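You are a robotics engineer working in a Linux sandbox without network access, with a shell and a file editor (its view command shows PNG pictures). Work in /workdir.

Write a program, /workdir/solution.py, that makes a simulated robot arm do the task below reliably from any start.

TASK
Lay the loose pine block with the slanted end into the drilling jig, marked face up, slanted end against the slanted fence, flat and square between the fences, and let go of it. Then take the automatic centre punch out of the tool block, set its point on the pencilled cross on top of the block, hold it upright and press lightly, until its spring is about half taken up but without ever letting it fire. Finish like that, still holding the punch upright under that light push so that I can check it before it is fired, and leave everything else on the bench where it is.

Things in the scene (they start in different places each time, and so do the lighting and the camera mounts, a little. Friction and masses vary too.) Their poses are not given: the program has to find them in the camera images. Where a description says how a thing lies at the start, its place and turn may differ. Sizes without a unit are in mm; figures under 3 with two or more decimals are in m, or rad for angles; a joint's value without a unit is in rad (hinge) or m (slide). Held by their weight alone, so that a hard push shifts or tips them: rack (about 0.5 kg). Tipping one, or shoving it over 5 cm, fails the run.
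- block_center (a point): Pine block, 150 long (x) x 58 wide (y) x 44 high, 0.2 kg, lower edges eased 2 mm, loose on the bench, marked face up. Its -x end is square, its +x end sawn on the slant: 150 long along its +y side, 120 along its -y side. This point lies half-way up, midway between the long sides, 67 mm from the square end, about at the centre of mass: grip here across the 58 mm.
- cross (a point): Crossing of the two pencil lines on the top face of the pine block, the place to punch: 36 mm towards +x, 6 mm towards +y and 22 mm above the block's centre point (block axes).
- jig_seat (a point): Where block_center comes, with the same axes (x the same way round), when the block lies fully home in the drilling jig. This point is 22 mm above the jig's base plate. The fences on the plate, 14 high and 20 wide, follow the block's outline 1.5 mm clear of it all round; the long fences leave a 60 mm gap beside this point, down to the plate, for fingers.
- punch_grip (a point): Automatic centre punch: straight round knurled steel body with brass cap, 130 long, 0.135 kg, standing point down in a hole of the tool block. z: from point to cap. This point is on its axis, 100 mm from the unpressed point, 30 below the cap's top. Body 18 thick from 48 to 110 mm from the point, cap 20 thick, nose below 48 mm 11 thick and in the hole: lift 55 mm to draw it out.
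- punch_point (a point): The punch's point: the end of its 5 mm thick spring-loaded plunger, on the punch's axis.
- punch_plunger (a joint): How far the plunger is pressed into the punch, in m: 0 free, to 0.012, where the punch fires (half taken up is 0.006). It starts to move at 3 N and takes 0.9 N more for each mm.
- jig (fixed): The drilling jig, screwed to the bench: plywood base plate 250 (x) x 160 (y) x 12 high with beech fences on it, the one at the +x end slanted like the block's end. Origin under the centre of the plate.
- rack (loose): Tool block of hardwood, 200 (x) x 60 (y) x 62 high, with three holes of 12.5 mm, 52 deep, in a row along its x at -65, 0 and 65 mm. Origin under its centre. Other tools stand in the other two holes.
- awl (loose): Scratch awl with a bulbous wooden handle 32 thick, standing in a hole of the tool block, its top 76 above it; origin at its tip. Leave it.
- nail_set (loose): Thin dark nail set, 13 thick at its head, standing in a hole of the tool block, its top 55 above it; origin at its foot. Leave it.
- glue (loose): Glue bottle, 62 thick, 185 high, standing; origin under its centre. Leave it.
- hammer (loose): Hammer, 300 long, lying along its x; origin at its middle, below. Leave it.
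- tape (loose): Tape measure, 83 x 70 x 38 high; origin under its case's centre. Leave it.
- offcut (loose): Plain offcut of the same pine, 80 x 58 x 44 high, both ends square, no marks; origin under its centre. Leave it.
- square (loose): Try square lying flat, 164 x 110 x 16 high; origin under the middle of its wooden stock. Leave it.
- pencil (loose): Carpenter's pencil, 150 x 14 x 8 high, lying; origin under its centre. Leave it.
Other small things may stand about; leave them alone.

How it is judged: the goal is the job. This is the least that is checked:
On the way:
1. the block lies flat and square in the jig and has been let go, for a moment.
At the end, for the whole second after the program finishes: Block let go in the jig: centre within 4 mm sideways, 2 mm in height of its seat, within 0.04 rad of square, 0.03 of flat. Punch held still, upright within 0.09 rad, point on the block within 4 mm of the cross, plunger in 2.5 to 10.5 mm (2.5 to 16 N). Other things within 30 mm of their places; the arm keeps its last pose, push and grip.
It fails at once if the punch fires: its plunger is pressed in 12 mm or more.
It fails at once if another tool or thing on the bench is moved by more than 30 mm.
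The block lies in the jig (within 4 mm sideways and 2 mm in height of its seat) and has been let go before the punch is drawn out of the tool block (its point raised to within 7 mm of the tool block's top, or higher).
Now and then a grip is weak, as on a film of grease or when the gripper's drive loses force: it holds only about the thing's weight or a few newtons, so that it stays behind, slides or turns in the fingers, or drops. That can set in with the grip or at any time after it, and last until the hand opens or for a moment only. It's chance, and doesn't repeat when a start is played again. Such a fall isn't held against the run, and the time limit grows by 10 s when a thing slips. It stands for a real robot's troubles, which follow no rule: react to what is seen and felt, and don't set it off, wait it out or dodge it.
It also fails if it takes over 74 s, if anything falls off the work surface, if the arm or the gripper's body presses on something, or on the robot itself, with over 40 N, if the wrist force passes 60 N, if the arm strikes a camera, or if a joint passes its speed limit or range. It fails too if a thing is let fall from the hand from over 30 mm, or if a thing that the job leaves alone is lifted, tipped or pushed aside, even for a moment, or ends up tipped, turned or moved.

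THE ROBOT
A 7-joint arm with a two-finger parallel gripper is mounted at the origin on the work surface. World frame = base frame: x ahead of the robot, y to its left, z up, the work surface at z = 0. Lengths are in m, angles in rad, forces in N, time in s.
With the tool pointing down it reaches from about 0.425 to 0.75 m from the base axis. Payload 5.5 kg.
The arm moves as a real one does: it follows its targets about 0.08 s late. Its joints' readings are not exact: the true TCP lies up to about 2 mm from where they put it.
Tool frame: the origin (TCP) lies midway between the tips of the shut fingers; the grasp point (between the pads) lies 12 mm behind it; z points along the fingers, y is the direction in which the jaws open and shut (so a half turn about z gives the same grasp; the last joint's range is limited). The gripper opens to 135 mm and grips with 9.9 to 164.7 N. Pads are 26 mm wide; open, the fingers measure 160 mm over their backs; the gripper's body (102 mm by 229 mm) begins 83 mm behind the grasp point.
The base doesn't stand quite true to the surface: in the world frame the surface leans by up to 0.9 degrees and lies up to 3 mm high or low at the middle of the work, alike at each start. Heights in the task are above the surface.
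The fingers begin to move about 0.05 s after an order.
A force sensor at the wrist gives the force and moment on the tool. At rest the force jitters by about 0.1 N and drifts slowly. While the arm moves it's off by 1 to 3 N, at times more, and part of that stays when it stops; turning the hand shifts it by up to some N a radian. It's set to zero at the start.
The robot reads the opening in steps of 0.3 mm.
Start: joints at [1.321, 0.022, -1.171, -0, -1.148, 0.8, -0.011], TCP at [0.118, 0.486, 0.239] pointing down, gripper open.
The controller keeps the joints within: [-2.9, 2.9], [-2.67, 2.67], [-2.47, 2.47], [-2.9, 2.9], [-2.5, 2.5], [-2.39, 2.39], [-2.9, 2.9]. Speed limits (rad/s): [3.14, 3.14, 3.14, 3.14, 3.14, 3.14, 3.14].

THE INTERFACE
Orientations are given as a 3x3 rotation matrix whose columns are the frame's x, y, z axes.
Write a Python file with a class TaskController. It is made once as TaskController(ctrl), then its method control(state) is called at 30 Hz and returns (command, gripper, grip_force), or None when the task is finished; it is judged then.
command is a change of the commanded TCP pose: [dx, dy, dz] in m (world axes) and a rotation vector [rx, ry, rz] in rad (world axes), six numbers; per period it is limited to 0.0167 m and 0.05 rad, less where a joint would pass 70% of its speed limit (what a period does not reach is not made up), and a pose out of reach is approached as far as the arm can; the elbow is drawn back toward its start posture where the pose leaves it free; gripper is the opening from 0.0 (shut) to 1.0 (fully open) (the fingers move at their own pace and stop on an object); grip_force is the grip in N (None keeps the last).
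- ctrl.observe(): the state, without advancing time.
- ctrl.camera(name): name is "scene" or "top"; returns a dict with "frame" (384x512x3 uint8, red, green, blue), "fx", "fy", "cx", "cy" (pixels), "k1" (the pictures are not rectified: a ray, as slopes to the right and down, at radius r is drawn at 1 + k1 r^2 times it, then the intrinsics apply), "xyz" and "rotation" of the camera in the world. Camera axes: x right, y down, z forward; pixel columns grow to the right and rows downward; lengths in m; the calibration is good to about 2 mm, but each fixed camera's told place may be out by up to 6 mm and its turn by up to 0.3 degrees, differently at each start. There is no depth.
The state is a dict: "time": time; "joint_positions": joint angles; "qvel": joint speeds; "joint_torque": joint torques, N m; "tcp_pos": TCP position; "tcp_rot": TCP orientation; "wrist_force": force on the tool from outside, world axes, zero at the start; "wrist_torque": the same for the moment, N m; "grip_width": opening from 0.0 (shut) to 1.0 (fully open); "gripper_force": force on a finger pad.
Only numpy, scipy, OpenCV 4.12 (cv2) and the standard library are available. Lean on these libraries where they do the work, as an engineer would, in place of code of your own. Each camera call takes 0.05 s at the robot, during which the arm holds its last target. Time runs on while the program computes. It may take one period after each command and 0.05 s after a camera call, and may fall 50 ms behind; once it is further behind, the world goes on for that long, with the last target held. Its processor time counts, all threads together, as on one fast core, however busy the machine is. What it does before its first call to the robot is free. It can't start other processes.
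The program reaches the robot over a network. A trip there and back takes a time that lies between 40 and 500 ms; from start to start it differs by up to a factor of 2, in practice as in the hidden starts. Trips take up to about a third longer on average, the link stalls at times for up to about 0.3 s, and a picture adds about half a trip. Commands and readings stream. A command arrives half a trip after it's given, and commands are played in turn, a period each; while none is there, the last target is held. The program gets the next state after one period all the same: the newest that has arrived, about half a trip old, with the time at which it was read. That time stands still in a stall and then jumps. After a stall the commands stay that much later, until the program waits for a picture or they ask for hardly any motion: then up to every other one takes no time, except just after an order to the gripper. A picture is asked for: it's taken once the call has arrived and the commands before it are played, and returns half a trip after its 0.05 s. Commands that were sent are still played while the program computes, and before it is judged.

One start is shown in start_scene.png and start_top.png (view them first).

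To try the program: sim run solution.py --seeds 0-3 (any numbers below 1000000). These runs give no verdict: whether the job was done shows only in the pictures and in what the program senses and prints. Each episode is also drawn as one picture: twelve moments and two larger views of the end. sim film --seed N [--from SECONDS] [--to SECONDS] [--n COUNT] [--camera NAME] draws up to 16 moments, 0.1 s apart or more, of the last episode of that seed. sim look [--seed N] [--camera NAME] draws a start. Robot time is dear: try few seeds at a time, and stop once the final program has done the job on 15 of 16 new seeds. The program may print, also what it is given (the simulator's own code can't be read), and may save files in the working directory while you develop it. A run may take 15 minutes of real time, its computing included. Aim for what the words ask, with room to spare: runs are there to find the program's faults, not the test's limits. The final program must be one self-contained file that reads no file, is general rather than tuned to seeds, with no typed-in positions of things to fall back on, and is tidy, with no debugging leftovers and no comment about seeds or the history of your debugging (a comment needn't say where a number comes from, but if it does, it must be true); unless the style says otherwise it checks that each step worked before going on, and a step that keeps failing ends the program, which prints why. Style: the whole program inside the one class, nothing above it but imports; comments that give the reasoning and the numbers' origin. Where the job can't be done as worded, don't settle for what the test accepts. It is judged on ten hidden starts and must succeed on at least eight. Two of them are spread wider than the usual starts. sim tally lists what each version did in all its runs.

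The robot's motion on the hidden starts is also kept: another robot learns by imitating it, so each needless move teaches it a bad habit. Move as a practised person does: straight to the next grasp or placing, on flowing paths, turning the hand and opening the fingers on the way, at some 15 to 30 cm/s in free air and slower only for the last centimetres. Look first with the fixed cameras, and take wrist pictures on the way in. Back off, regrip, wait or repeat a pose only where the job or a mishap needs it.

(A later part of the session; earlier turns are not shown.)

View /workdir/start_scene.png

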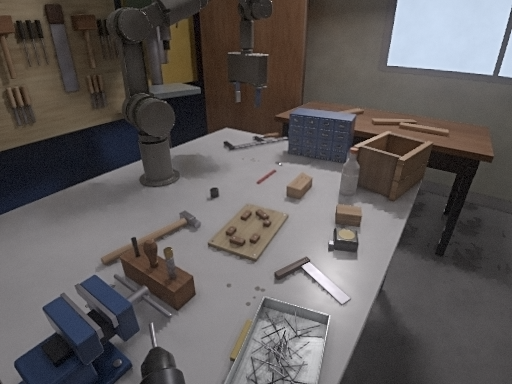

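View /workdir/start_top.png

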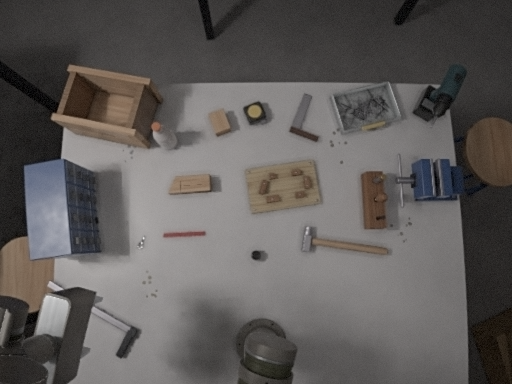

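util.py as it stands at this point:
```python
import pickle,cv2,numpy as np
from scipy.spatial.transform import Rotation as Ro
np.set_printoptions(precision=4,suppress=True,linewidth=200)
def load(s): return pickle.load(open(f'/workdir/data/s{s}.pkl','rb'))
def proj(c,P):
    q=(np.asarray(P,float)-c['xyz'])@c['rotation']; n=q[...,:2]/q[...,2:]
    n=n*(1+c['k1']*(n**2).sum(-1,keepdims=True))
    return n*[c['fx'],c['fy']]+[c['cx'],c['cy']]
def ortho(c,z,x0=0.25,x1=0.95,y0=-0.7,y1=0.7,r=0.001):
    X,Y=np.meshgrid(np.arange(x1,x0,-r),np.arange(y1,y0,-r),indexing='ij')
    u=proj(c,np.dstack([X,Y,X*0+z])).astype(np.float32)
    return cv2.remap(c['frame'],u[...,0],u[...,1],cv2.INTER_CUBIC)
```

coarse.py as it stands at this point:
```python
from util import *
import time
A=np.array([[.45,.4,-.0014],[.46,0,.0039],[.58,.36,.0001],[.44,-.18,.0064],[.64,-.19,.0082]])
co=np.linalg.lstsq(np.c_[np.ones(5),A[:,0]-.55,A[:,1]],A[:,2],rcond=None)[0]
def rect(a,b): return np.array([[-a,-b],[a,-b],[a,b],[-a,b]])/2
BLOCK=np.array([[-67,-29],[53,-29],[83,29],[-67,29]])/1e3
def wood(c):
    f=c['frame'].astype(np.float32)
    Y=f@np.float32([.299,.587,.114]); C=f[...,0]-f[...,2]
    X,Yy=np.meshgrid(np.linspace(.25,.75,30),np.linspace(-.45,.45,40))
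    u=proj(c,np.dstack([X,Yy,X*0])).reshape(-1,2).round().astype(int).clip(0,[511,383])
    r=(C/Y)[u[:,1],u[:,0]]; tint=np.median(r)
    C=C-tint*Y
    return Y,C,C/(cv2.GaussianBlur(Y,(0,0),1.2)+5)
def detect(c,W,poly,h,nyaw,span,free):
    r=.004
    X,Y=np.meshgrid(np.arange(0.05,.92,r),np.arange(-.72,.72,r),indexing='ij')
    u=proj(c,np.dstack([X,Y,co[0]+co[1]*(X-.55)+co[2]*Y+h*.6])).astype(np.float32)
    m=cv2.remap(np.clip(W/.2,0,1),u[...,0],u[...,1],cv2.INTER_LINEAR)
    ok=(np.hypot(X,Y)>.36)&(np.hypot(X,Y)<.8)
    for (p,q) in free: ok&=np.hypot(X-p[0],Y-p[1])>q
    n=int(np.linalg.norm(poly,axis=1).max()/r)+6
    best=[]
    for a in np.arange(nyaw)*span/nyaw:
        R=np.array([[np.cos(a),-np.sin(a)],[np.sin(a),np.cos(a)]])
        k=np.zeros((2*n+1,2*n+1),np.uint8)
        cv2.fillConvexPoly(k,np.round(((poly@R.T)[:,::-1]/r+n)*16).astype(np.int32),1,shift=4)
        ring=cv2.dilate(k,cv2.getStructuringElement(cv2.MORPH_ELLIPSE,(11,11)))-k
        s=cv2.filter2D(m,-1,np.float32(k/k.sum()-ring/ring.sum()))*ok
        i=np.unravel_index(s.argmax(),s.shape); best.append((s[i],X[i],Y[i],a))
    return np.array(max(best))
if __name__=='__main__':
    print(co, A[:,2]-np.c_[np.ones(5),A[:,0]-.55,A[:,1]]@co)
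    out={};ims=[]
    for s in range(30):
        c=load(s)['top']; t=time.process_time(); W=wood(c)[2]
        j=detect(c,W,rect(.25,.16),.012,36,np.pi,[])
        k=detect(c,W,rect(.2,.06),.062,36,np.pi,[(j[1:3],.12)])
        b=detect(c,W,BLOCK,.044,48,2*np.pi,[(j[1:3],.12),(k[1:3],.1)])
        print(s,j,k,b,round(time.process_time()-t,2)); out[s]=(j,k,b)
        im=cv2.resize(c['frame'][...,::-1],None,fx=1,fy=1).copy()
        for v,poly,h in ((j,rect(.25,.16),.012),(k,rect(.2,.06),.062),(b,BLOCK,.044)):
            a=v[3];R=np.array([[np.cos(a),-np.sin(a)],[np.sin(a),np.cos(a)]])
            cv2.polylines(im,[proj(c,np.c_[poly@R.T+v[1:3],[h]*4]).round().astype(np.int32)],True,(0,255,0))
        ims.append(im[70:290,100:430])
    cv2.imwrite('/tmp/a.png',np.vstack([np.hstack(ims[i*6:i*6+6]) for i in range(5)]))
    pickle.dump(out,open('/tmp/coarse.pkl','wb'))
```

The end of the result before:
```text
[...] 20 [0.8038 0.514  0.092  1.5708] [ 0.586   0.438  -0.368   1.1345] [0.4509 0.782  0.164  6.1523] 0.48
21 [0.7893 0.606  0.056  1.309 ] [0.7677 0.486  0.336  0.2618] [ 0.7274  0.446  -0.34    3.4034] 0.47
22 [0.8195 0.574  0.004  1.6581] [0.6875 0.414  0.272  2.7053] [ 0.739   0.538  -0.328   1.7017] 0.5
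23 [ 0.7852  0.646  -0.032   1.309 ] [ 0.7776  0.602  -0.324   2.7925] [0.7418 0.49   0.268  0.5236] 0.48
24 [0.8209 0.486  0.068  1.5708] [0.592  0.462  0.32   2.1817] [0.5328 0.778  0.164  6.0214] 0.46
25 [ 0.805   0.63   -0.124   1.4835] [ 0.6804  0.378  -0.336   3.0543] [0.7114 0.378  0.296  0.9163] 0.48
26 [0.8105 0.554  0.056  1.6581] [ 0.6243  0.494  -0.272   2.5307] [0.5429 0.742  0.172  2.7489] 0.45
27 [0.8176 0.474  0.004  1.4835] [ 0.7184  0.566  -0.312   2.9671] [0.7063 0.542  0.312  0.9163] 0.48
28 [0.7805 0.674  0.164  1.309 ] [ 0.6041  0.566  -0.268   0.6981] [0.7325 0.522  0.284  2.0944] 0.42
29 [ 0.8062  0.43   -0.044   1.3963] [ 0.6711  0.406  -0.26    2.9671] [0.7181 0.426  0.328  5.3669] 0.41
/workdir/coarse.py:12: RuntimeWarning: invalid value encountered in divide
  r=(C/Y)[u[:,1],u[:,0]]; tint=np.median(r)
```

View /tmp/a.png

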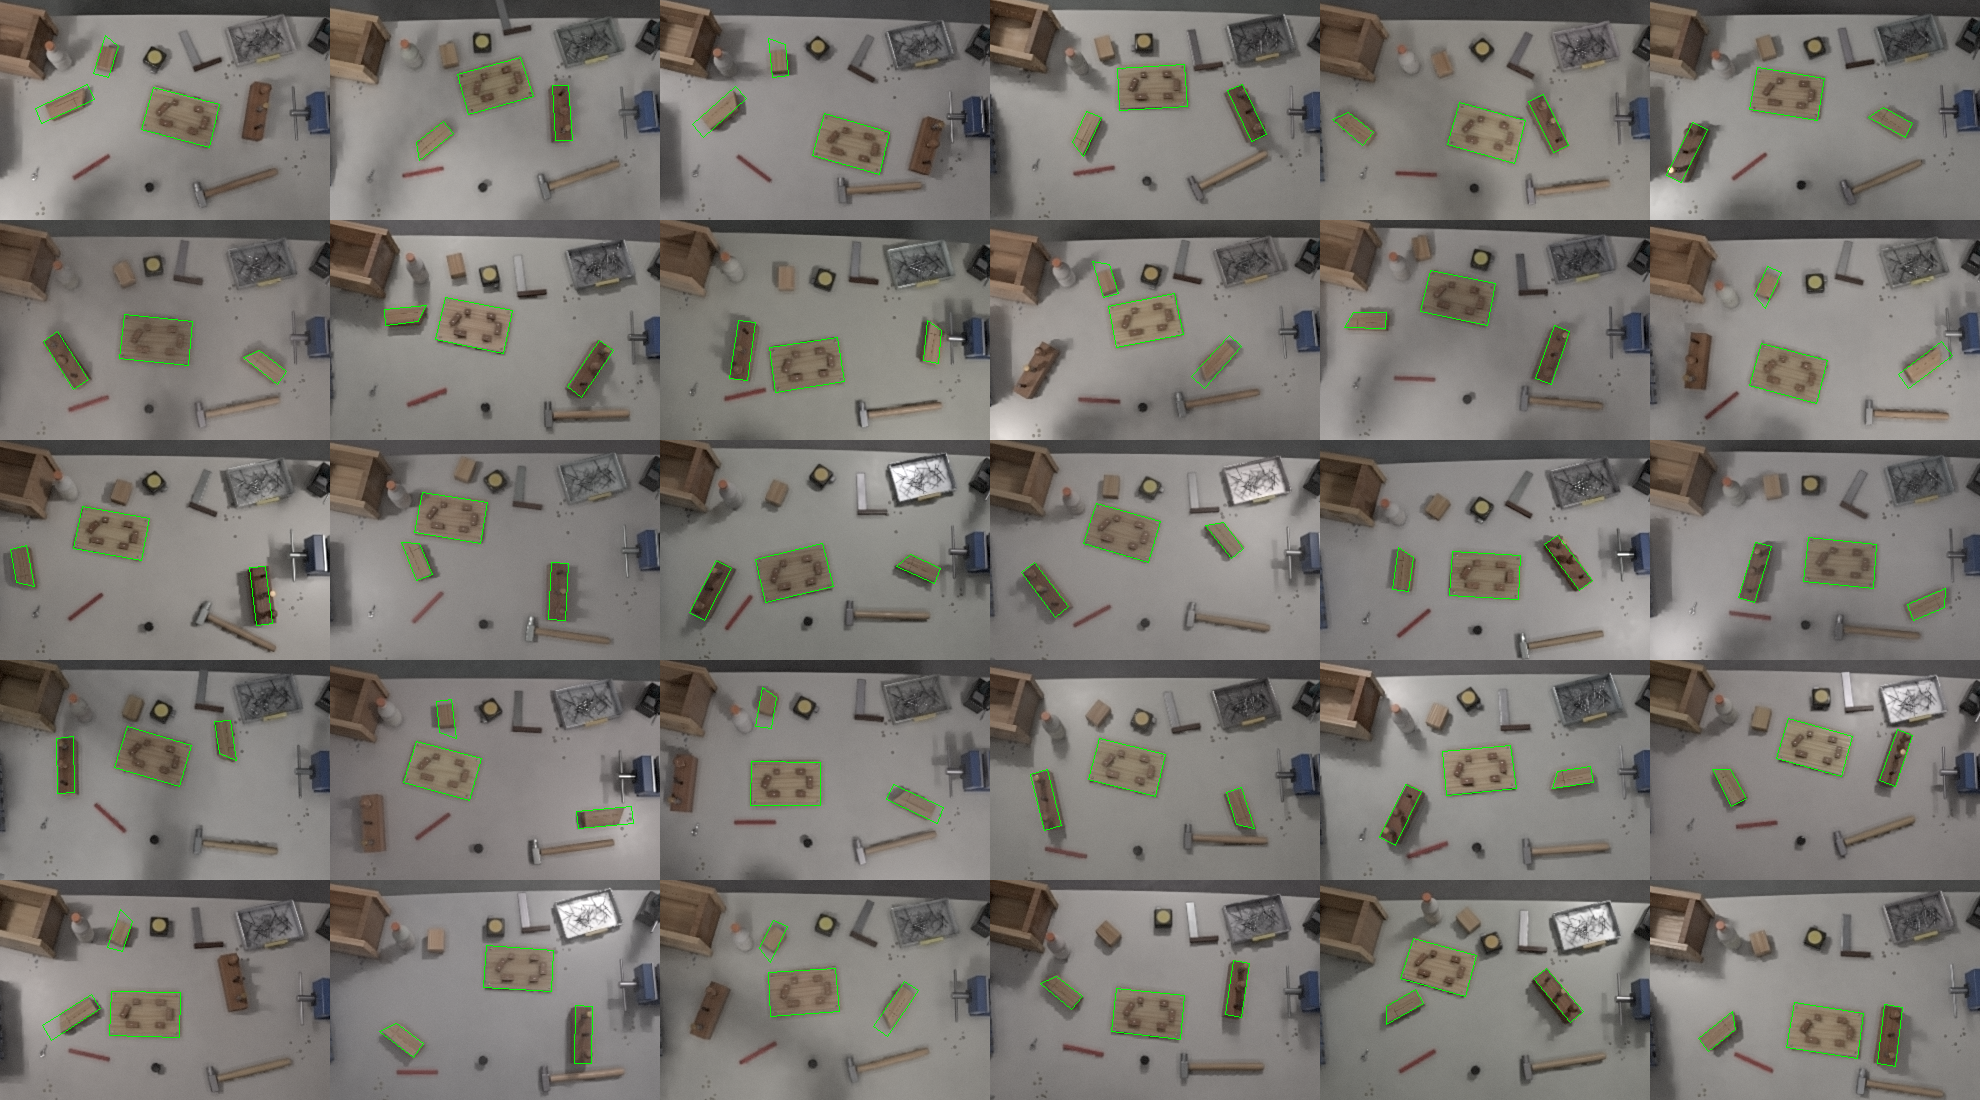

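```bash
cd /workdir; python3 - <<'E'
s=open('coarse.py').read()
s=s.replace("""    u=proj(c,np.dstack([X,Y,co[0]+co[1]*(X-.55)+co[2]*Y+h*.6])).astype(np.float32)
    m=cv2.remap(np.clip(W/.2,0,1),u[...,0],u[...,1],cv2.INTER_LINEAR)
""","""    m=1
    for z in (0,h):
        u=proj(c,np.dstack([X,Y,co[0]+co[1]*(X-.55)+co[2]*Y+z])).astype(np.float32)
        m=np.minimum(m,cv2.remap(np.clip(W/.14-.3,0,1),u[...,0],u[...,1],cv2.INTER_LINEAR))
""").replace("(C/Y)","(C/(Y+1))").replace("best.append((s[i],X[i],Y[i],a))","best.append((s[i],X[i],Y[i],a)); S=np.maximum(S,s)").replace("    best=[]","    best=[];S=0").replace("    return np.array(max(best))","    b=np.array(max(best)); return np.r_[b,(S*(np.hypot(X-b[1],Y-b[2])>.1)).max()]")
open('coarse.py','w').write(s)
E
python3 coarse.py
```

View /tmp/a.png

```text
[ 0.0048  0.0084 -0.0136] [ 0.0001 -0.0002 -0.      0.0001  0.    ]
0 [ 0.8893  0.554  -0.096   1.309   0.4154] [ 0.8747  0.566  -0.364   2.9671  0.5674] [0.8758 0.598  0.312  5.1051 0.5477] 0.54
1 [ 0.9078  0.67   -0.028   1.8326  0.3801] [ 0.8849  0.554  -0.26    0.      0.5762] [0.8642 0.47   0.196  2.2253 0.5235] 0.48
2 [ 0.9006  0.462  -0.136   1.309   0.4426] [ 0.8591  0.454  -0.404   2.7925  0.5929] [0.8596 0.566  0.336  5.3669 0.529 ] 0.48
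3 [0.8908 0.646  0.     1.6581 0.4046] [ 0.8645  0.55   -0.336   0.4363  0.5813] [0.8633 0.47   0.236  2.7489 0.5259] 0.5
4 [ 0.887   0.498  -0.024   1.309   0.3745] [ 0.8647  0.522  -0.24    0.4363  0.5815] [0.8604 0.506  0.452  0.9163 0.545 ] 0.5
5 [0.8944 0.63   0.064  1.3963 0.4081] [0.8208 0.418  0.408  2.7925 0.5509] [ 0.8399  0.522  -0.312   1.0472  0.4563] 0.49
6 [ 0.899   0.546  -0.008   1.4835  0.3783] [0.8765 0.462  0.304  0.6109 0.5242] [ 0.8286  0.458  -0.396   0.9163  0.5173] 0.49
7 [0.8977 0.594  0.064  1.3963 0.3748] [ 0.8703  0.442  -0.344   2.618   0.5873] [0.8641 0.614  0.316  4.8433 0.5112] 0.49
8 [0.8973 0.45   0.016  1.7453 0.3719] [0.8593 0.49   0.236  3.0543 0.541 ] [ 0.8366  0.53   -0.44    6.0214  0.5315] 0.47
9 [0.8939 0.626  0.004  1.7453 0.4214] [0.8637 0.446  0.396  2.618  0.5974] [ 0.8555  0.47   -0.252   2.2253  0.5202] 0.49
10 [0.8882 0.674  0.06   1.3963 0.3766] [ 0.8742  0.466  -0.28    2.7925  0.567 ] [0.8588 0.574  0.38   1.5708 0.4069] 0.5
11 [0.9084 0.418  0.08   1.309  0.4402] [0.8701 0.458  0.408  3.0543 0.5806] [ 0.8672  0.438  -0.408   5.236   0.5549] 0.51
12 [0.8924 0.638  0.16   1.3963 0.4209] [ 0.859   0.41   -0.376   0.0873  0.5611] [0.8636 0.51   0.472  3.4034 0.4837] 0.49
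13 [0.8856 0.698  0.136  1.3963 0.3658] [ 0.8552  0.414  -0.244   0.      0.5623] [0.864  0.534  0.252  0.3927 0.3814] 0.53
14 [0.8874 0.466  0.076  1.8326 0.378 ] [0.8554 0.402  0.356  2.7053 0.5473] [ 0.8665  0.494  -0.376   1.1781  0.5129] 0.51
15 [0.8954 0.63   0.112  1.309  0.3671] [0.8576 0.41   0.372  0.6981 0.477 ] [ 0.8067  0.606  -0.268   0.6545  0.3806] 0.51
16 [ 0.9141  0.494  -0.02    1.4835  0.4283] [ 0.8792  0.526  -0.312   0.5236  0.5925] [0.881  0.514  0.272  6.1523 0.5382] 0.51
17 [ 0.9052  0.518  -0.1     1.4835  0.378 ] [0.8339 0.47   0.2    2.8798 0.5273] [ 0.8312  0.37   -0.4     5.1051  0.4946] 0.49
18 [0.9107 0.606  0.032  1.309  0.3815] [0.8666 0.554  0.34   0.0873 0.5324] [ 0.8615  0.67   -0.228   3.2725  0.5255] 0.46
19 [0.8893 0.586  0.156  1.309  0.4254] [0.8611 0.39   0.396  0.0873 0.531 ] [ 0.8394  0.414  -0.416   4.8433  0.5176] 0.47
20 [0.897  0.514  0.092  1.5708 0.44  ] [0.8503 0.51   0.456  3.0543 0.5237] [ 0.8173  0.438  -0.376   1.0472  0.4885] 0.48
21 [0.8818 0.606  0.056  1.309  0.361 ] [0.842  0.486  0.336  0.2618 0.5978] [ 0.8577  0.446  -0.34    3.4034  0.4512] 0.49
22 [0.9013 0.574  0.004  1.6581 0.3979] [0.873  0.418  0.268  2.7053 0.564 ] [ 0.8611  0.538  -0.328   1.7017  0.5143] 0.49
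23 [ 0.8755  0.646  -0.032   1.309   0.3601] [ 0.8379  0.602  -0.324   2.7925  0.6036] [0.8678 0.494  0.272  0.5236 0.5448] 0.46
24 [0.9058 0.486  0.068  1.5708 0.4184] [ 0.8849  0.602  -0.244   0.1745  0.5794] [0.8535 0.474  0.304  2.0944 0.5138] 0.47
25 [ 0.8977  0.63   -0.124   1.4835  0.3731] [ 0.84    0.374  -0.332   3.0543  0.5787] [0.847  0.378  0.296  0.9163 0.5302] 0.44
26 [0.8882 0.554  0.056  1.6581 0.4173] [0.8717 0.478  0.388  2.7925 0.548 ] [ 0.8408  0.51   -0.284   2.4871  0.5251] 0.45
27 [0.8975 0.474  0.004  1.4835 0.3779] [ 0.851   0.562  -0.312   2.9671  0.5996] [0.8521 0.546  0.316  0.9163 0.5241] 0.49
28 [0.8901 0.674  0.164  1.309  0.4202] [ 0.8765  0.566  -0.264   0.6981  0.581 ] [0.8695 0.522  0.284  2.0944 0.4164] 0.51
29 [ 0.8923  0.43   -0.044   1.3963  0.4324] [ 0.8857  0.406  -0.26    2.9671  0.5659] [0.8735 0.426  0.328  5.3669 0.5036] 0.51
```

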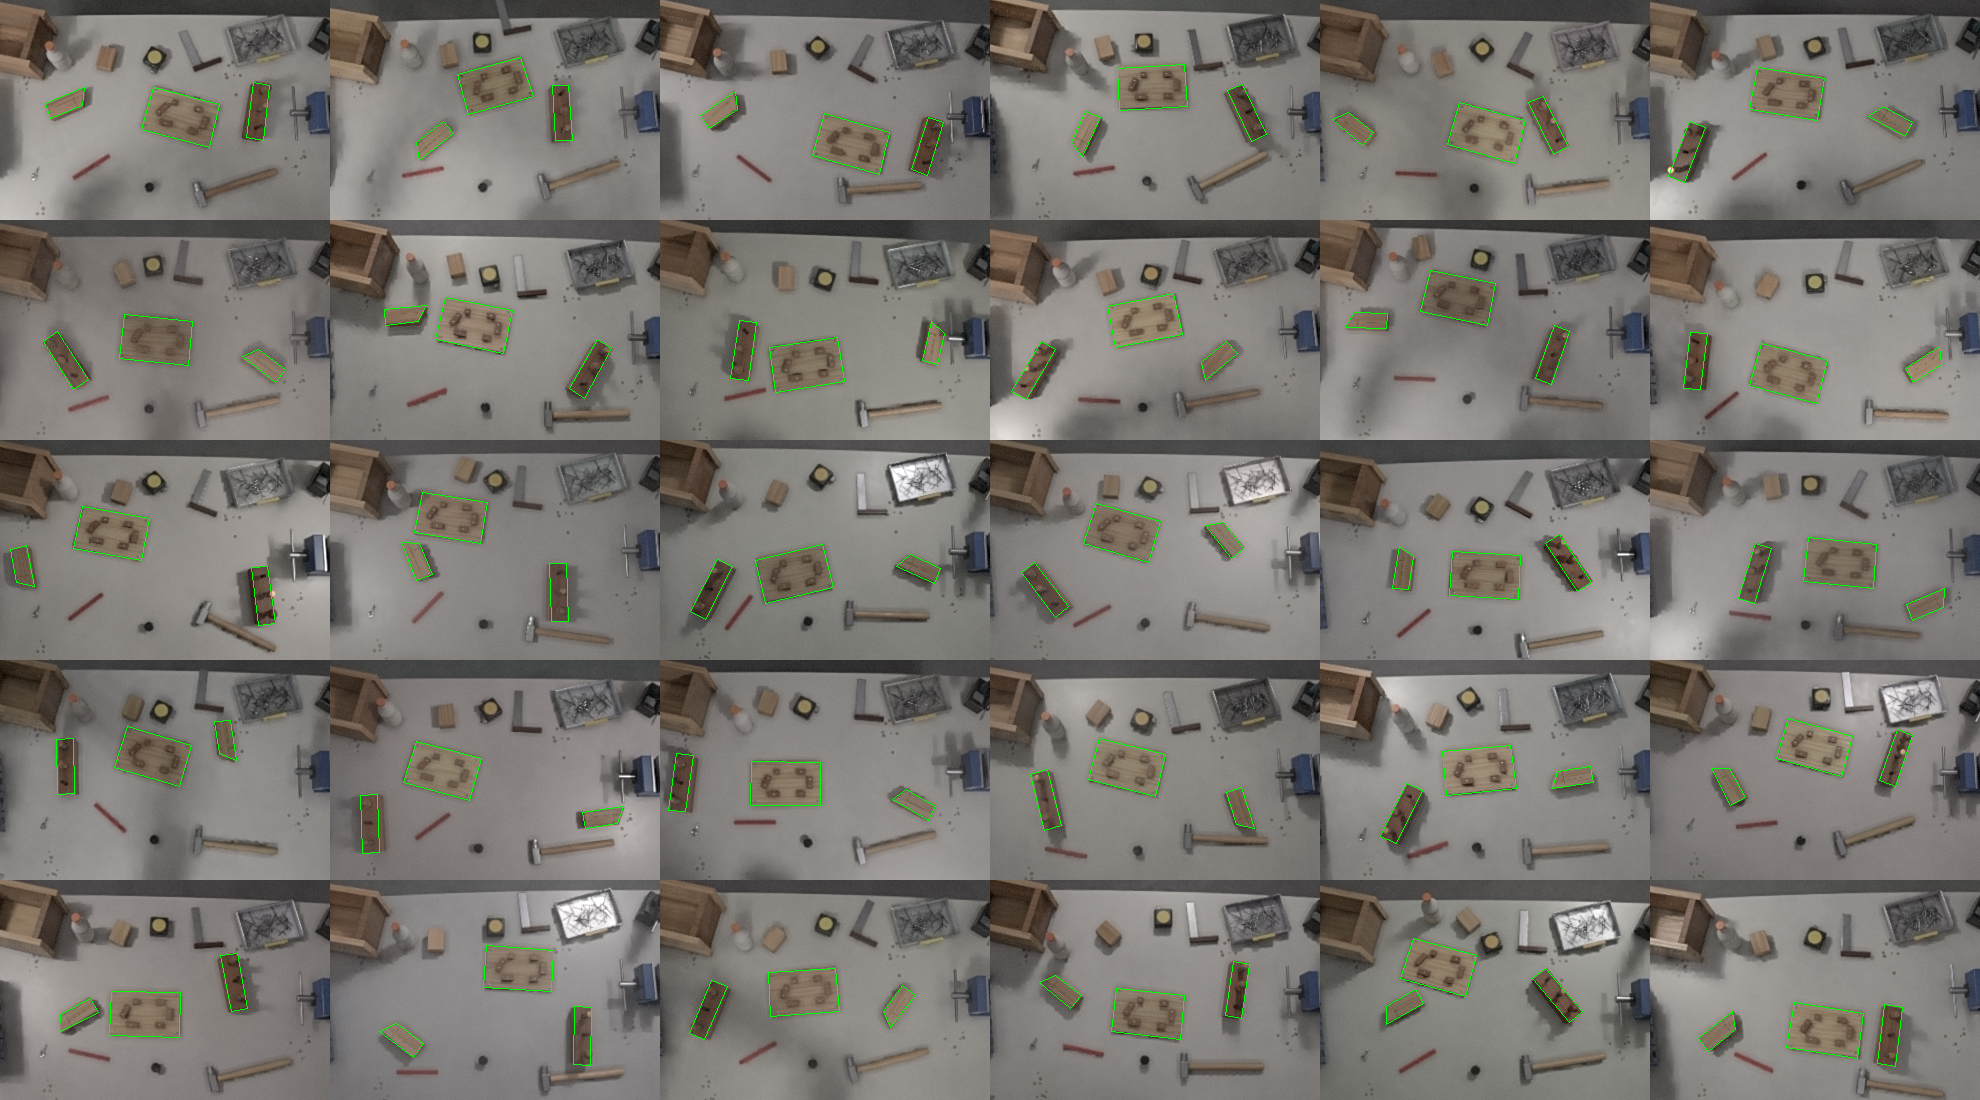

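```bash
cd /workdir; cat > vis.py <<'E'
from util import *
from scipy.ndimage import gaussian_filter1d
class V:
    @staticmethod
    def frame(p=(0,0,0),rv=(0,0,0)):
        T=np.eye(4); T[:3,:3]=cv2.Rodrigues(np.array(rv,float))[0]; T[:3,3]=p; return T
    @staticmethod
    def carry(T,P): return np.asarray(P)@T[:3,:3].T+T[:3,3]
    @staticmethod
    def prism(outline,z0,z1,smooth=False):
        o=np.asarray(outline,float)/1e3; n=len(o); i=np.arange(n); j=(i+1)%n
        lo=np.c_[o,np.full(n,z0/1e3)]; hi=np.c_[o,np.full(n,z1/1e3)]
        d=o[j]-o; N=np.c_[d[:,1],-d[:,0],np.zeros(n)]/np.linalg.norm(d,axis=1)[:,None]
        N=np.vstack([N,[0,0,1],[0,0,-1]]); off=np.r_[(N[:n]*lo).sum(1),z1/1e3,-z0/1e3]
        return dict(N=N,off=off,A=np.vstack([hi,lo,lo[j]]),B=np.vstack([hi[j],lo[j],hi[j]]),
            faces=np.vstack([np.c_[i,np.full(n,n)],np.c_[i,np.full(n,n+1)],np.c_[i,j]]),smooth=smooth,mid=(lo.mean(0)+hi.mean(0))/2,kind=np.repeat([0,1,2],n))
    @staticmethod
    def rect(a,b,x=0,y=0): return np.array([[-a,-b],[a,-b],[a,b],[-a,b]])/2+[x,y]
    @staticmethod
    def disc(d,x=0,y=0,n=16):
        a=np.arange(n)*2*np.pi/n; return np.c_[np.cos(a),np.sin(a)]*d/2*1.006+[x,y]
    def __init__(s):
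        s.est={}; s.prior={}; s.sight={}; s.lens={}
    def add(s,name,T,sig):
        s.est[name]=T.copy(); s.prior[name]=(T.copy(),np.array(sig,float))
    def pose(s,chain):
        T=np.eye(4)
        for c in chain: T=T@(s.est[c] if isinstance(c,str) else c)
        return T
    def view(s,name,c):
        if name not in s.est:
            T=np.eye(4);T[:3,:3]=c['rotation'];T[:3,3]=c['xyz']
            s.add(name,T,[.003]*3+[.003]*3); s.lens[name]=(np.array([c['fx'],c['fy']]),np.array([c['cx'],c['cy']]),c['k1'])
        f=c['frame'].astype(np.float32)
        Y=f@np.float32([.299,.587,.114]); C=f[...,0]-f[...,2]
        X,Yy=np.meshgrid(np.linspace(.25,.75,30),np.linspace(-.45,.45,40))
        u=s.project(name,np.dstack([X,Yy,X*0])).reshape(-1,2).round().astype(int).clip(0,[511,383])
        C=C-np.median((C/(Y+1))[u[:,1],u[:,0]])*Y
        return dict(cam=name,img=np.dstack([Y,C]).astype(np.float32),rgb=f,white=np.median(Y[u[:,1],u[:,0]]))
    def project(s,cam,P):
        T=s.est[cam]; f,c,k=s.lens[cam]
        q=(np.asarray(P)-T[:3,3])@T[:3,:3]; n=q[...,:2]/q[...,2:]
        return n*(1+k*(n*n).sum(-1,keepdims=True))*f+c
    def hidden(s,cam,P,things):
        out=np.zeros(len(P),bool)
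        for chain,solids in things:
            Ti=np.linalg.inv(s.pose(chain)); p=s.carry(Ti,P); e=s.carry(Ti,s.est[cam][:3,3])
            for so in solids:
                a=p@so['N'].T-so['off']+2e-4; b=so['N']@e-so['off']+2e-4
                t=a/(a-b+1e-12)
                out|=np.where(a>b,t,0).max(1).clip(0)<np.where(a<=b,t,1).min(1).clip(None,1)
        return out
    def outline(s,cam,chain,solids,others=(),creases=False,step=4):
        T=s.pose(chain); eye=s.carry(np.linalg.inv(T),s.est[cam][:3,3]); rows=[];eid=0
        for so in solids:
            front=(so['N']@eye>so['off'])[so['faces']].sum(1)
            ua=s.project(cam,s.carry(T,so['A'])); ub=s.project(cam,s.carry(T,so['B'])); um=s.project(cam,s.carry(T,so['mid']))
            for e in np.flatnonzero((front==1)|((front==2)&creases&(not so['smooth']))):
                d=ub[e]-ua[e]; L=np.hypot(*d); n=int((L-2)/step); eid+=1
                if n<1: continue
                nr=np.array([d[1],-d[0]])/L; nr*=np.sign(nr@(ua[e]-um)) or 1
                for t in .5+(np.arange(n)-(n-1)/2)*step/L:
                    rows.append([*(so['A'][e]+t*(so['B'][e]-so['A'][e])),*nr,n,front[e],so['kind'][e],eid])
        r=np.array(rows).reshape(-1,9)
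        W=s.carry(T,r[:,:3]); ok=~s.hidden(cam,W,[(chain,solids)])
        R=s.est[cam][:3,:3]; px=np.linalg.norm(W-s.est[cam][:3,3],axis=1,keepdims=True)/s.lens[cam][0][0]
        for k in (-2,0,2):
            if others: ok&=~s.hidden(cam,W+k*px*(r[:,3:5]@R[:,:2].T),others)
        return r[ok]
    def profiles(s,view,u,nr,reach):
        t=np.arange(-reach-2,reach+2.01,.25); tan=nr[:,::-1]*[1,-1]
        P=0
        for k in (-1.5,-.5,.5,1.5):
            q=(u[:,None]+t[None,:,None]*nr[:,None]+k*tan[:,None]).astype(np.float32)
            P=P+cv2.remap(view['img'],q[...,0],q[...,1],cv2.INTER_CUBIC,borderMode=cv2.BORDER_REPLICATE)/4
        gy=gaussian_filter1d(P[...,0],2,axis=1,order=1)*4; gc=gaussian_filter1d(P[...,1],2.5,axis=1,order=1)*4
        return t[8:-8],gy[:,8:-8],gc[:,8:-8]
    @staticmethod
    def peak(t,g,width):
        pk=(g[:,1:-1]>=g[:,:-2])&(g[:,1:-1]>g[:,2:])
        sc=np.where(pk,g[:,1:-1]*np.exp(-.5*(t[1:-1]/width)**2),0)
        i=sc.argmax(1)+1; k=np.arange(len(g)); a,b,c=g[k,i-1],g[k,i],g[k,i+1]
        return t[i]+.25*np.clip((a-c)/(2*(a-2*b+c)-1e-9),-.5,.5),np.where(sc.max(1)>0,b,0)
    def solve(s,free=None,keys=None,n=3,scale=.4):
        free=list(s.est) if free is None else free
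        at={k:slice(6*i,6*i+6) for i,k in enumerate(free)}
        for _ in range(n):
            H=np.zeros((6*len(free),)*2); g=np.zeros(len(H))
            for k in free:
                T0,sig=s.prior[k]; D=np.linalg.inv(T0)@s.est[k]; w=1/np.maximum(sig,1e-6)**2
                H[at[k],at[k]]=np.diag(w); g[at[k]]=-w*np.r_[D[:3,3],cv2.Rodrigues(D[:3,:3])[0].ravel()]
            for key in (s.sight if keys is None else keys):
                m=s.sight[key]; P=s.carry(s.pose(m['chain']),m['pts']); cam=m['cam']
                d=(s.project(cam,P[:,None]+np.vstack([np.zeros(3),np.eye(3)*1e-5]))*m['nr'][:,None]).sum(2)
                r=m['at']-d[:,0]; G=(d[:,1:]-d[:,:1])/1e-5; m['r']=r
                J=np.zeros((len(r),len(H)))
                links=[(cam,s.est[cam],-1)]+[(c,s.pose(m['chain'][:i+1]),1) for i,c in enumerate(m['chain']) if isinstance(c,str)]
                for c,F,sg in links:
                    if c in at: J[:,at[c]]+=sg*np.c_[G@F[:3,:3],np.cross(P-F[:3,3],G)@F[:3,:3]]
                w=m['w']/(1+(r/scale)**2)
                H+=J.T@(J*w[:,None]); g+=J.T@(w*r)
            dx=np.linalg.solve(H,g)
            for k in free: s.est[k]=s.est[k]@s.frame(dx[at[k]][:3],dx[at[k]][3:])
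        s.cov=np.linalg.inv(H); s.at=at
E
cat > t1.py <<'E'
from vis import *
C=pickle.load(open('/tmp/coarse.pkl','rb'))
BL=[[-67,-29],[53,-29],[83,29],[-67,29]]
M=dict(jig=[V.prism(V.rect(250,160),0,12)],rack=[V.prism(V.rect(200,60),0,62)],block=[V.prism(BL,0,44)])
TOOLS=[V.prism(V.disc(30,x),62,140,True) for x in(-65,0,65)]
def meas(v,view,name,reach,others):
    ch=['bench',name]; r=v.outline(view['cam'],ch,M[name],others)
    u=v.project(view['cam'],v.carry(v.pose(ch),r[:,:3])); t,gy,gc=v.profiles(view,u,r[:,3:5],reach)
    d,a=v.peak(t,-gc,reach); ok=a>2.5
    dy,ay=v.peak(t,abs(gy),1.0)
    v.sight[view['cam'],name]=dict(cam=view['cam'],chain=ch,pts=r[ok,:3],nr=r[ok,3:5],at=((u*r[:,3:5]).sum(1)+d)[ok],w=(np.minimum(1,2/r[:,5])/.2**2)[ok],info=np.c_[r[:,6:9],d,a,dy,ay][ok])
def fit(sd,d=None):
    d=d or load(sd); v=V(); v.add('bench',v.frame([.55,0,.003],[-.0136,-.0084,0])@v.frame([-.55,0,0]),[0,0,.001,.001,.001,0])
    top=v.view('top',d['top']); sc=v.view('scene',d['scene'])
    for n,c in zip(['jig','rack','block'],C[sd]): v.add(n,v.frame([c[1],c[2],0],[0,0,c[3]]),[.02,.02,0,0,0,.2])
    oth=lambda n:[(['bench',k],M[k]) for k in M if k!=n]+[(['bench','rack'],TOOLS)]
    for reach in(4,2):
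        for n in M: meas(v,top,n,reach,oth(n))
        v.solve(list(M),scale=reach/4)
    for reach in(6,3,2):
        for n in M: meas(v,sc,n,reach,oth(n))
        v.solve(scale=reach/5)
    return v,top,sc
if __name__=='__main__':
  import time
  R={};acc={}
  for sd in range(30):
    t=time.process_time();v,top,sc=fit(sd);t=time.process_time()-t
    e=lambda k:(lambda D:np.r_[D[:3,3],cv2.Rodrigues(D[:3,:3])[0].ravel()]*1e3)(np.linalg.inv(v.prior[k][0])@v.est[k]).round(1)
    print(sd,round(t,2),e('top'),e('scene'),e('bench')[2:5],[ (len(m['r']),round(float(np.median(abs(m['r']))),2)) for m in v.sight.values()])
    for k,m in v.sight.items(): R.setdefault(k,[]).append(np.c_[m['r'],m['info']])
    for vw in(top,sc):
      for nm,z,ext in(('jig',.026,(.14,.09)),('jig',.012,(.14,.09)),('block',.044,(.14,.09))):
        X,Y=np.meshgrid(np.arange(-ext[0],ext[0],.00033333),np.arange(ext[1],-ext[1],-.00033333))
        u=v.project(vw['cam'],v.carry(v.pose(['bench',nm]),np.dstack([X,Y,X*0+z]))).astype(np.float32)
        acc[vw['cam'],nm,z]=acc.get((vw['cam'],nm,z),0)+cv2.remap(vw['rgb'],u[...,0],u[...,1],cv2.INTER_CUBIC)/30
  for k,r in R.items():
    r=np.vstack(r)
    for kind in range(3):
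        q=r[r[:,2]==kind]
        if len(q)>5:
            l=q[q[:,7]>8]
            print(k,kind,len(q),'chroma',np.percentile(q[:,0],[16,50,84]).round(2),'luma',len(l),np.percentile(l[:,0]-l[:,4]+l[:,6],[16,50,84]).round(2))
  pickle.dump(acc,open('/tmp/acc.pkl','wb'))
  a=[np.clip((x[...,::-1]-50)*2,0,255).astype(np.uint8) for x in acc.values()]
  cv2.imwrite('/tmp/a.png',np.hstack([np.vstack(a[:3]),np.vstack(a[3:])]))
E
OMP_NUM_THREADS=1 python3 t1.py
```

View /tmp/a.png

```text
0 0.04 [-0.7  2.3 -4.3 -3.1 -0.5  1.7] [ 2.2  2.  -1.9 -3.1 -0.8  1.6] [-0.4  0.3 -0.1] [(52, 0.59), (25, 0.16), (23, 0.14), (50, 0.31), (31, 0.23), (12, 0.18)]
1 0.04 [ 1.  -0.6 -4.7 -0.2  1.8  1.4] [ 0.8 -3.8 -1.   0.6 -1.7  1.2] [-1.   0.5  0.4] [(50, 0.35), (22, 0.38), (24, 0.19), (46, 0.14), (35, 0.19), (15, 0.29)]
2 0.04 [-1.3  3.2 -1.1 -4.1 -1.8  1.1] [ 2.3  0.  -4.  -0.5 -1.1  3.6] [-0.3  0.3 -0.3] [(52, 0.46), (24, 0.16), (23, 0.14), (49, 0.13), (25, 0.24), (14, 0.23)]
3 0.04 [-3.2  1.9 -1.1 -1.6 -3.  -1.2] [-0.2 -2.1 -6.   0.9  0.6  0.6] [-0.6  0.2  0.5] [(52, 0.37), (25, 0.15), (23, 0.21), (45, 0.18), (37, 0.24), (16, 0.25)]
4 0.04 [-0.5  1.2 -0.3 -1.8 -0.7  0. ] [ 0.8 -1.8 -2.5 -4.5 -1.2  3.7] [-0.3  0.8  0.1] [(52, 0.57), (26, 0.17), (22, 0.11), (35, 0.17), (35, 0.11), (14, 0.25)]
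5 0.05 [-0.8  0.6 -3.3 -0.2 -1.3 -1.6] [ 0.5 -2.2 -3.  -1.8  2.   0.5] [-0.7  0.3  0.7] [(52, 0.25), (25, 0.22), (22, 0.14), (43, 0.26), (16, 0.25), (34, 0.31)]
6 0.04 [-1.4  1.  -0.2 -1.3 -1.8  1. ] [ 0.1  0.1 -2.3  0.1 -1.4  0.5] [-0.1  0.  -0.1] [(52, 0.38), (25, 0.23), (23, 0.23), (45, 0.12), (22, 0.21), (33, 0.21)]
7 0.04 [-2.5 -0.1 -2.5 -1.3 -2.2 -0.1] [-1.1  1.5 -2.2  0.9  0.1 -2.3] [-0.2 -0.3  0.1] [(52, 0.49), (25, 0.26), (22, 0.35), (43, 0.17), (33, 0.1), (11, 0.15)]
8 0.04 [-2.3  0.9  0.3 -0.7 -1.   0.9] [-0.7 -1.9 -4.   5.  -2.7  1.4] [-0.3  0.  -0.2] [(52, 0.6), (26, 0.19), (23, 0.37), (39, 0.09), (22, 0.26), (27, 0.1)]
9 0.04 [-0.5  3.2 -3.4 -4.7 -1.8  1.2] [ 3.1  0.6 -2.9 -2.4  0.6  2.1] [-0.4  0.2 -0.1] [(52, 0.62), (26, 0.38), (23, 0.13), (44, 0.15), (14, 0.22), (25, 0.31)]
10 0.04 [-2.8 -0.5 -2.9 -0.5 -3.8 -1.9] [-1.8  0.  -3.4 -1.1  0.3  0.2] [-0.5  0.   0.3] [(52, 0.38), (24, 0.55), (23, 0.19), (45, 0.21), (25, 0.32), (13, 0.31)]
11 0.04 [-0.9  1.3 -4.8 -1.8 -0.2  1.1] [ 1.3 -1.8 -3.5  1.1 -1.6  2.3] [-0.9  0.3  0.1] [(52, 0.45), (25, 0.17), (23, 0.14), (41, 0.26), (19, 0.23), (24, 0.15)]
12 0.03 [-0.6 -0.1  0.3 -1.3  1.3 -0.1] [-0.3 -2.9 -2.1  3.8 -0.3 -0.4] [-0.4  0.1  0. ] [(52, 0.4), (23, 0.12), (22, 0.1), (36, 0.2), (26, 0.09), (16, 0.21)]
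13 0.04 [-1.7  2.9 -2.4 -3.2 -1.2  0.1] [ 1.7 -0.3 -4.4  1.4  1.3  0.2] [-0.5 -0.   0.2] [(50, 0.37), (26, 0.17), (22, 0.17), (41, 0.25), (23, 0.17), (19, 0.27)]
14 0.04 [-0.7  2.1 -4.4 -2.9 -0.2  2.4] [ 2.  -2.4 -4.  -2.9 -2.4  2.3] [-0.9  0.8  0.4] [(52, 0.41), (24, 0.2), (22, 0.29), (36, 0.14), (14, 0.11), (32, 0.27)]
15 0.04 [-1.   1.1 -5.  -1.4 -1.   1. ] [ 1.1 -3.1 -3.9 -1.1  0.1 -0.4] [-1.   0.4  0.8] [(52, 0.41), (24, 0.29), (22, 0.25), (41, 0.25), (20, 0.37), (35, 0.19)]
16 0.04 [-3.   1.4 -1.  -1.5 -3.9  2.4] [-0.6 -4.1 -6.6 -0.1 -5.7  4.9] [-0.9  0.7  0.1] [(52, 0.24), (23, 0.15), (22, 0.14), (40, 0.18), (39, 0.18), (18, 0.28)]
17 0.04 [-1.1  0.  -3.3  0.4 -0.  -3.1] [-0.4 -2.1 -2.5  2.8  0.8  3.9] [-0.7  0.3  0.1] [(52, 0.2), (26, 0.67), (23, 0.38), (48, 0.18), (20, 0.25), (27, 0.51)]
18 0.04 [-1.2  0.4 -4.9 -0.7 -2.2  0.1] [ 0.1 -4.9 -4.6 -0.4 -1.4  2.8] [-1.3  0.6  0.7] [(52, 0.35), (23, 0.65), (22, 0.13), (45, 0.15), (21, 0.24), (35, 0.17)]
19 0.04 [-0.3  2.1 -5.5 -4.8  0.7  2.1] [ 2.7 -0.3 -2.5 -1.   0.4 -0.7] [-0.7  0.2  0.2] [(52, 0.58), (26, 0.18), (23, 0.13), (39, 0.21), (19, 0.46), (29, 0.74)]
20 0.05 [-1.8  1.8 -0.7 -2.7 -2.6  3.2] [ 0.7 -1.9 -4.6  1.4 -3.6  0.8] [-0.5  0.1 -0. ] [(52, 0.48), (28, 0.16), (22, 0.15), (37, 0.15), (19, 0.3), (34, 0.28)]
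21 0.04 [-0.1  2.5 -3.2 -3.5 -0.2 -0.2] [ 2.8 -0.4 -2.6 -2.3  2.   1.6] [-0.5  0.4  0.2] [(52, 0.84), (22, 0.58), (23, 0.22), (43, 0.08), (20, 0.24), (27, 0.17)]
22 0.05 [-3.2  1.9 -3.2 -2.8 -3.1 -0.2] [ 0.  -0.6 -5.7  0.1 -0.4  1. ] [-0.7  0.1  0.2] [(52, 0.47), (24, 0.53), (22, 0.19), (44, 0.26), (14, 0.18), (31, 0.27)]
23 0.04 [-3.   1.1  1.2 -1.4 -4.2 -1.3] [-1.  -1.2 -4.5 -0.7  0.7 -0.2] [-0.2  0.   0.3] [(52, 0.51), (23, 0.4), (23, 0.19), (48, 0.15), (32, 0.15), (18, 0.22)]
24 0.04 [-0.5  0.4 -3.8 -1.3  0.7  0.7] [ 0.6 -4.2 -3.4  3.  -0.7  0.6] [-1.   0.3  0.4] [(52, 0.45), (22, 0.2), (24, 0.26), (38, 0.19), (37, 0.14), (12, 0.25)]
25 0.05 [-0.8  0.1 -8.   0.5 -0.7  2.7] [ 0.5 -3.3 -3.4  0.6 -0.9 -3.1] [-1.4  0.1  1.1] [(52, 0.3), (21, 0.37), (23, 0.23), (55, 0.23), (24, 0.25), (17, 0.35)]
26 0.04 [-1.8 -0.3 -3.2  0.7 -2.7 -2.3] [-1.3 -2.2 -3.3  0.4 -1.   4.6] [-0.7  0.4  0.2] [(52, 0.29), (24, 0.11), (22, 0.15), (40, 0.1), (16, 0.23), (27, 0.11)]
27 0.04 [-3.5  2.2 -1.5 -2.6 -3.5  0.9] [-0.1 -1.2 -6.2  1.9 -1.9  1.3] [-0.6  0.1  0.1] [(52, 0.43), (23, 0.27), (23, 0.16), (43, 0.14), (30, 0.16), (17, 0.32)]
28 0.05 [-1.4  0.3 -2.3 -1.6 -0.9  2.9] [-0.3 -1.8 -2.7  0.7 -2.6 -2. ] [-0.6  0.1  0.3] [(50, 0.48), (23, 0.12), (23, 0.22), (42, 0.16), (41, 0.1), (14, 0.17)]
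29 0.04 [-0.1 -0.1 -4.  -0.4 -0.3  3. ] [ 0.4 -2.1 -1.6  2.5 -3.5  0.7] [-0.7  0.   0.1] [(54, 0.46), (25, 0.15), (23, 0.46), (41, 0.17), (22, 0.1), (12, 0.33)]
('top', 'jig') 0 1040 chroma [-0.01  0.32  0.74] luma 602 [-0.66 -0.14  1.16]
('top', 'jig') 1 516 chroma [0.23 0.6  1.07] luma 425 [-0.55 -0.03  1.18]
('top', 'rack') 0 309 chroma [-0.68 -0.28 -0.01] luma 268 [-0.6  -0.25  0.06]
('top', 'rack') 1 412 chroma [-0.59 -0.07  0.19] luma 373 [0.26 0.54 0.88]
('top', 'rack') 2 7 chroma [-0.41 -0.15  0.08] luma 7 [0.05 0.12 0.23]
('top', 'block') 0 378 chroma [-0.37 -0.12  0.12] luma 250 [-0.78 -0.22  0.12]
('top', 'block') 1 302 chroma [-0.5  -0.12  0.15] luma 266 [-1.22  0.39  1.24]
('scene', 'jig') 0 629 chroma [-0.41 -0.19  0.02] luma 338 [-0.47 -0.14  0.07]
('scene', 'jig') 1 653 chroma [-0.28 -0.07  0.1 ] luma 651 [0.15 0.4  0.64]
('scene', 'rack') 0 182 chroma [-0.41 -0.2  -0.03] luma 177 [-0.32 -0.19  0.02]
('scene', 'rack') 1 412 chroma [-0.38 -0.16  0.08] luma 411 [-0.01  0.22  0.49]
('scene', 'rack') 2 157 chroma [-0.3  -0.08  0.04] luma 154 [-0.14  0.04  0.25]
('scene', 'block') 0 292 chroma [-0.51 -0.22 -0.02] luma 247 [-0.51 -0.21  0.19]
('scene', 'block') 1 281 chroma [-0.61 -0.29 -0.06] luma 266 [-0.16  0.28  0.68]
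('scene', 'block') 2 85 chroma [-0.21 -0.05  0.08] luma 82 [-0.09  0.1   0.31]
```

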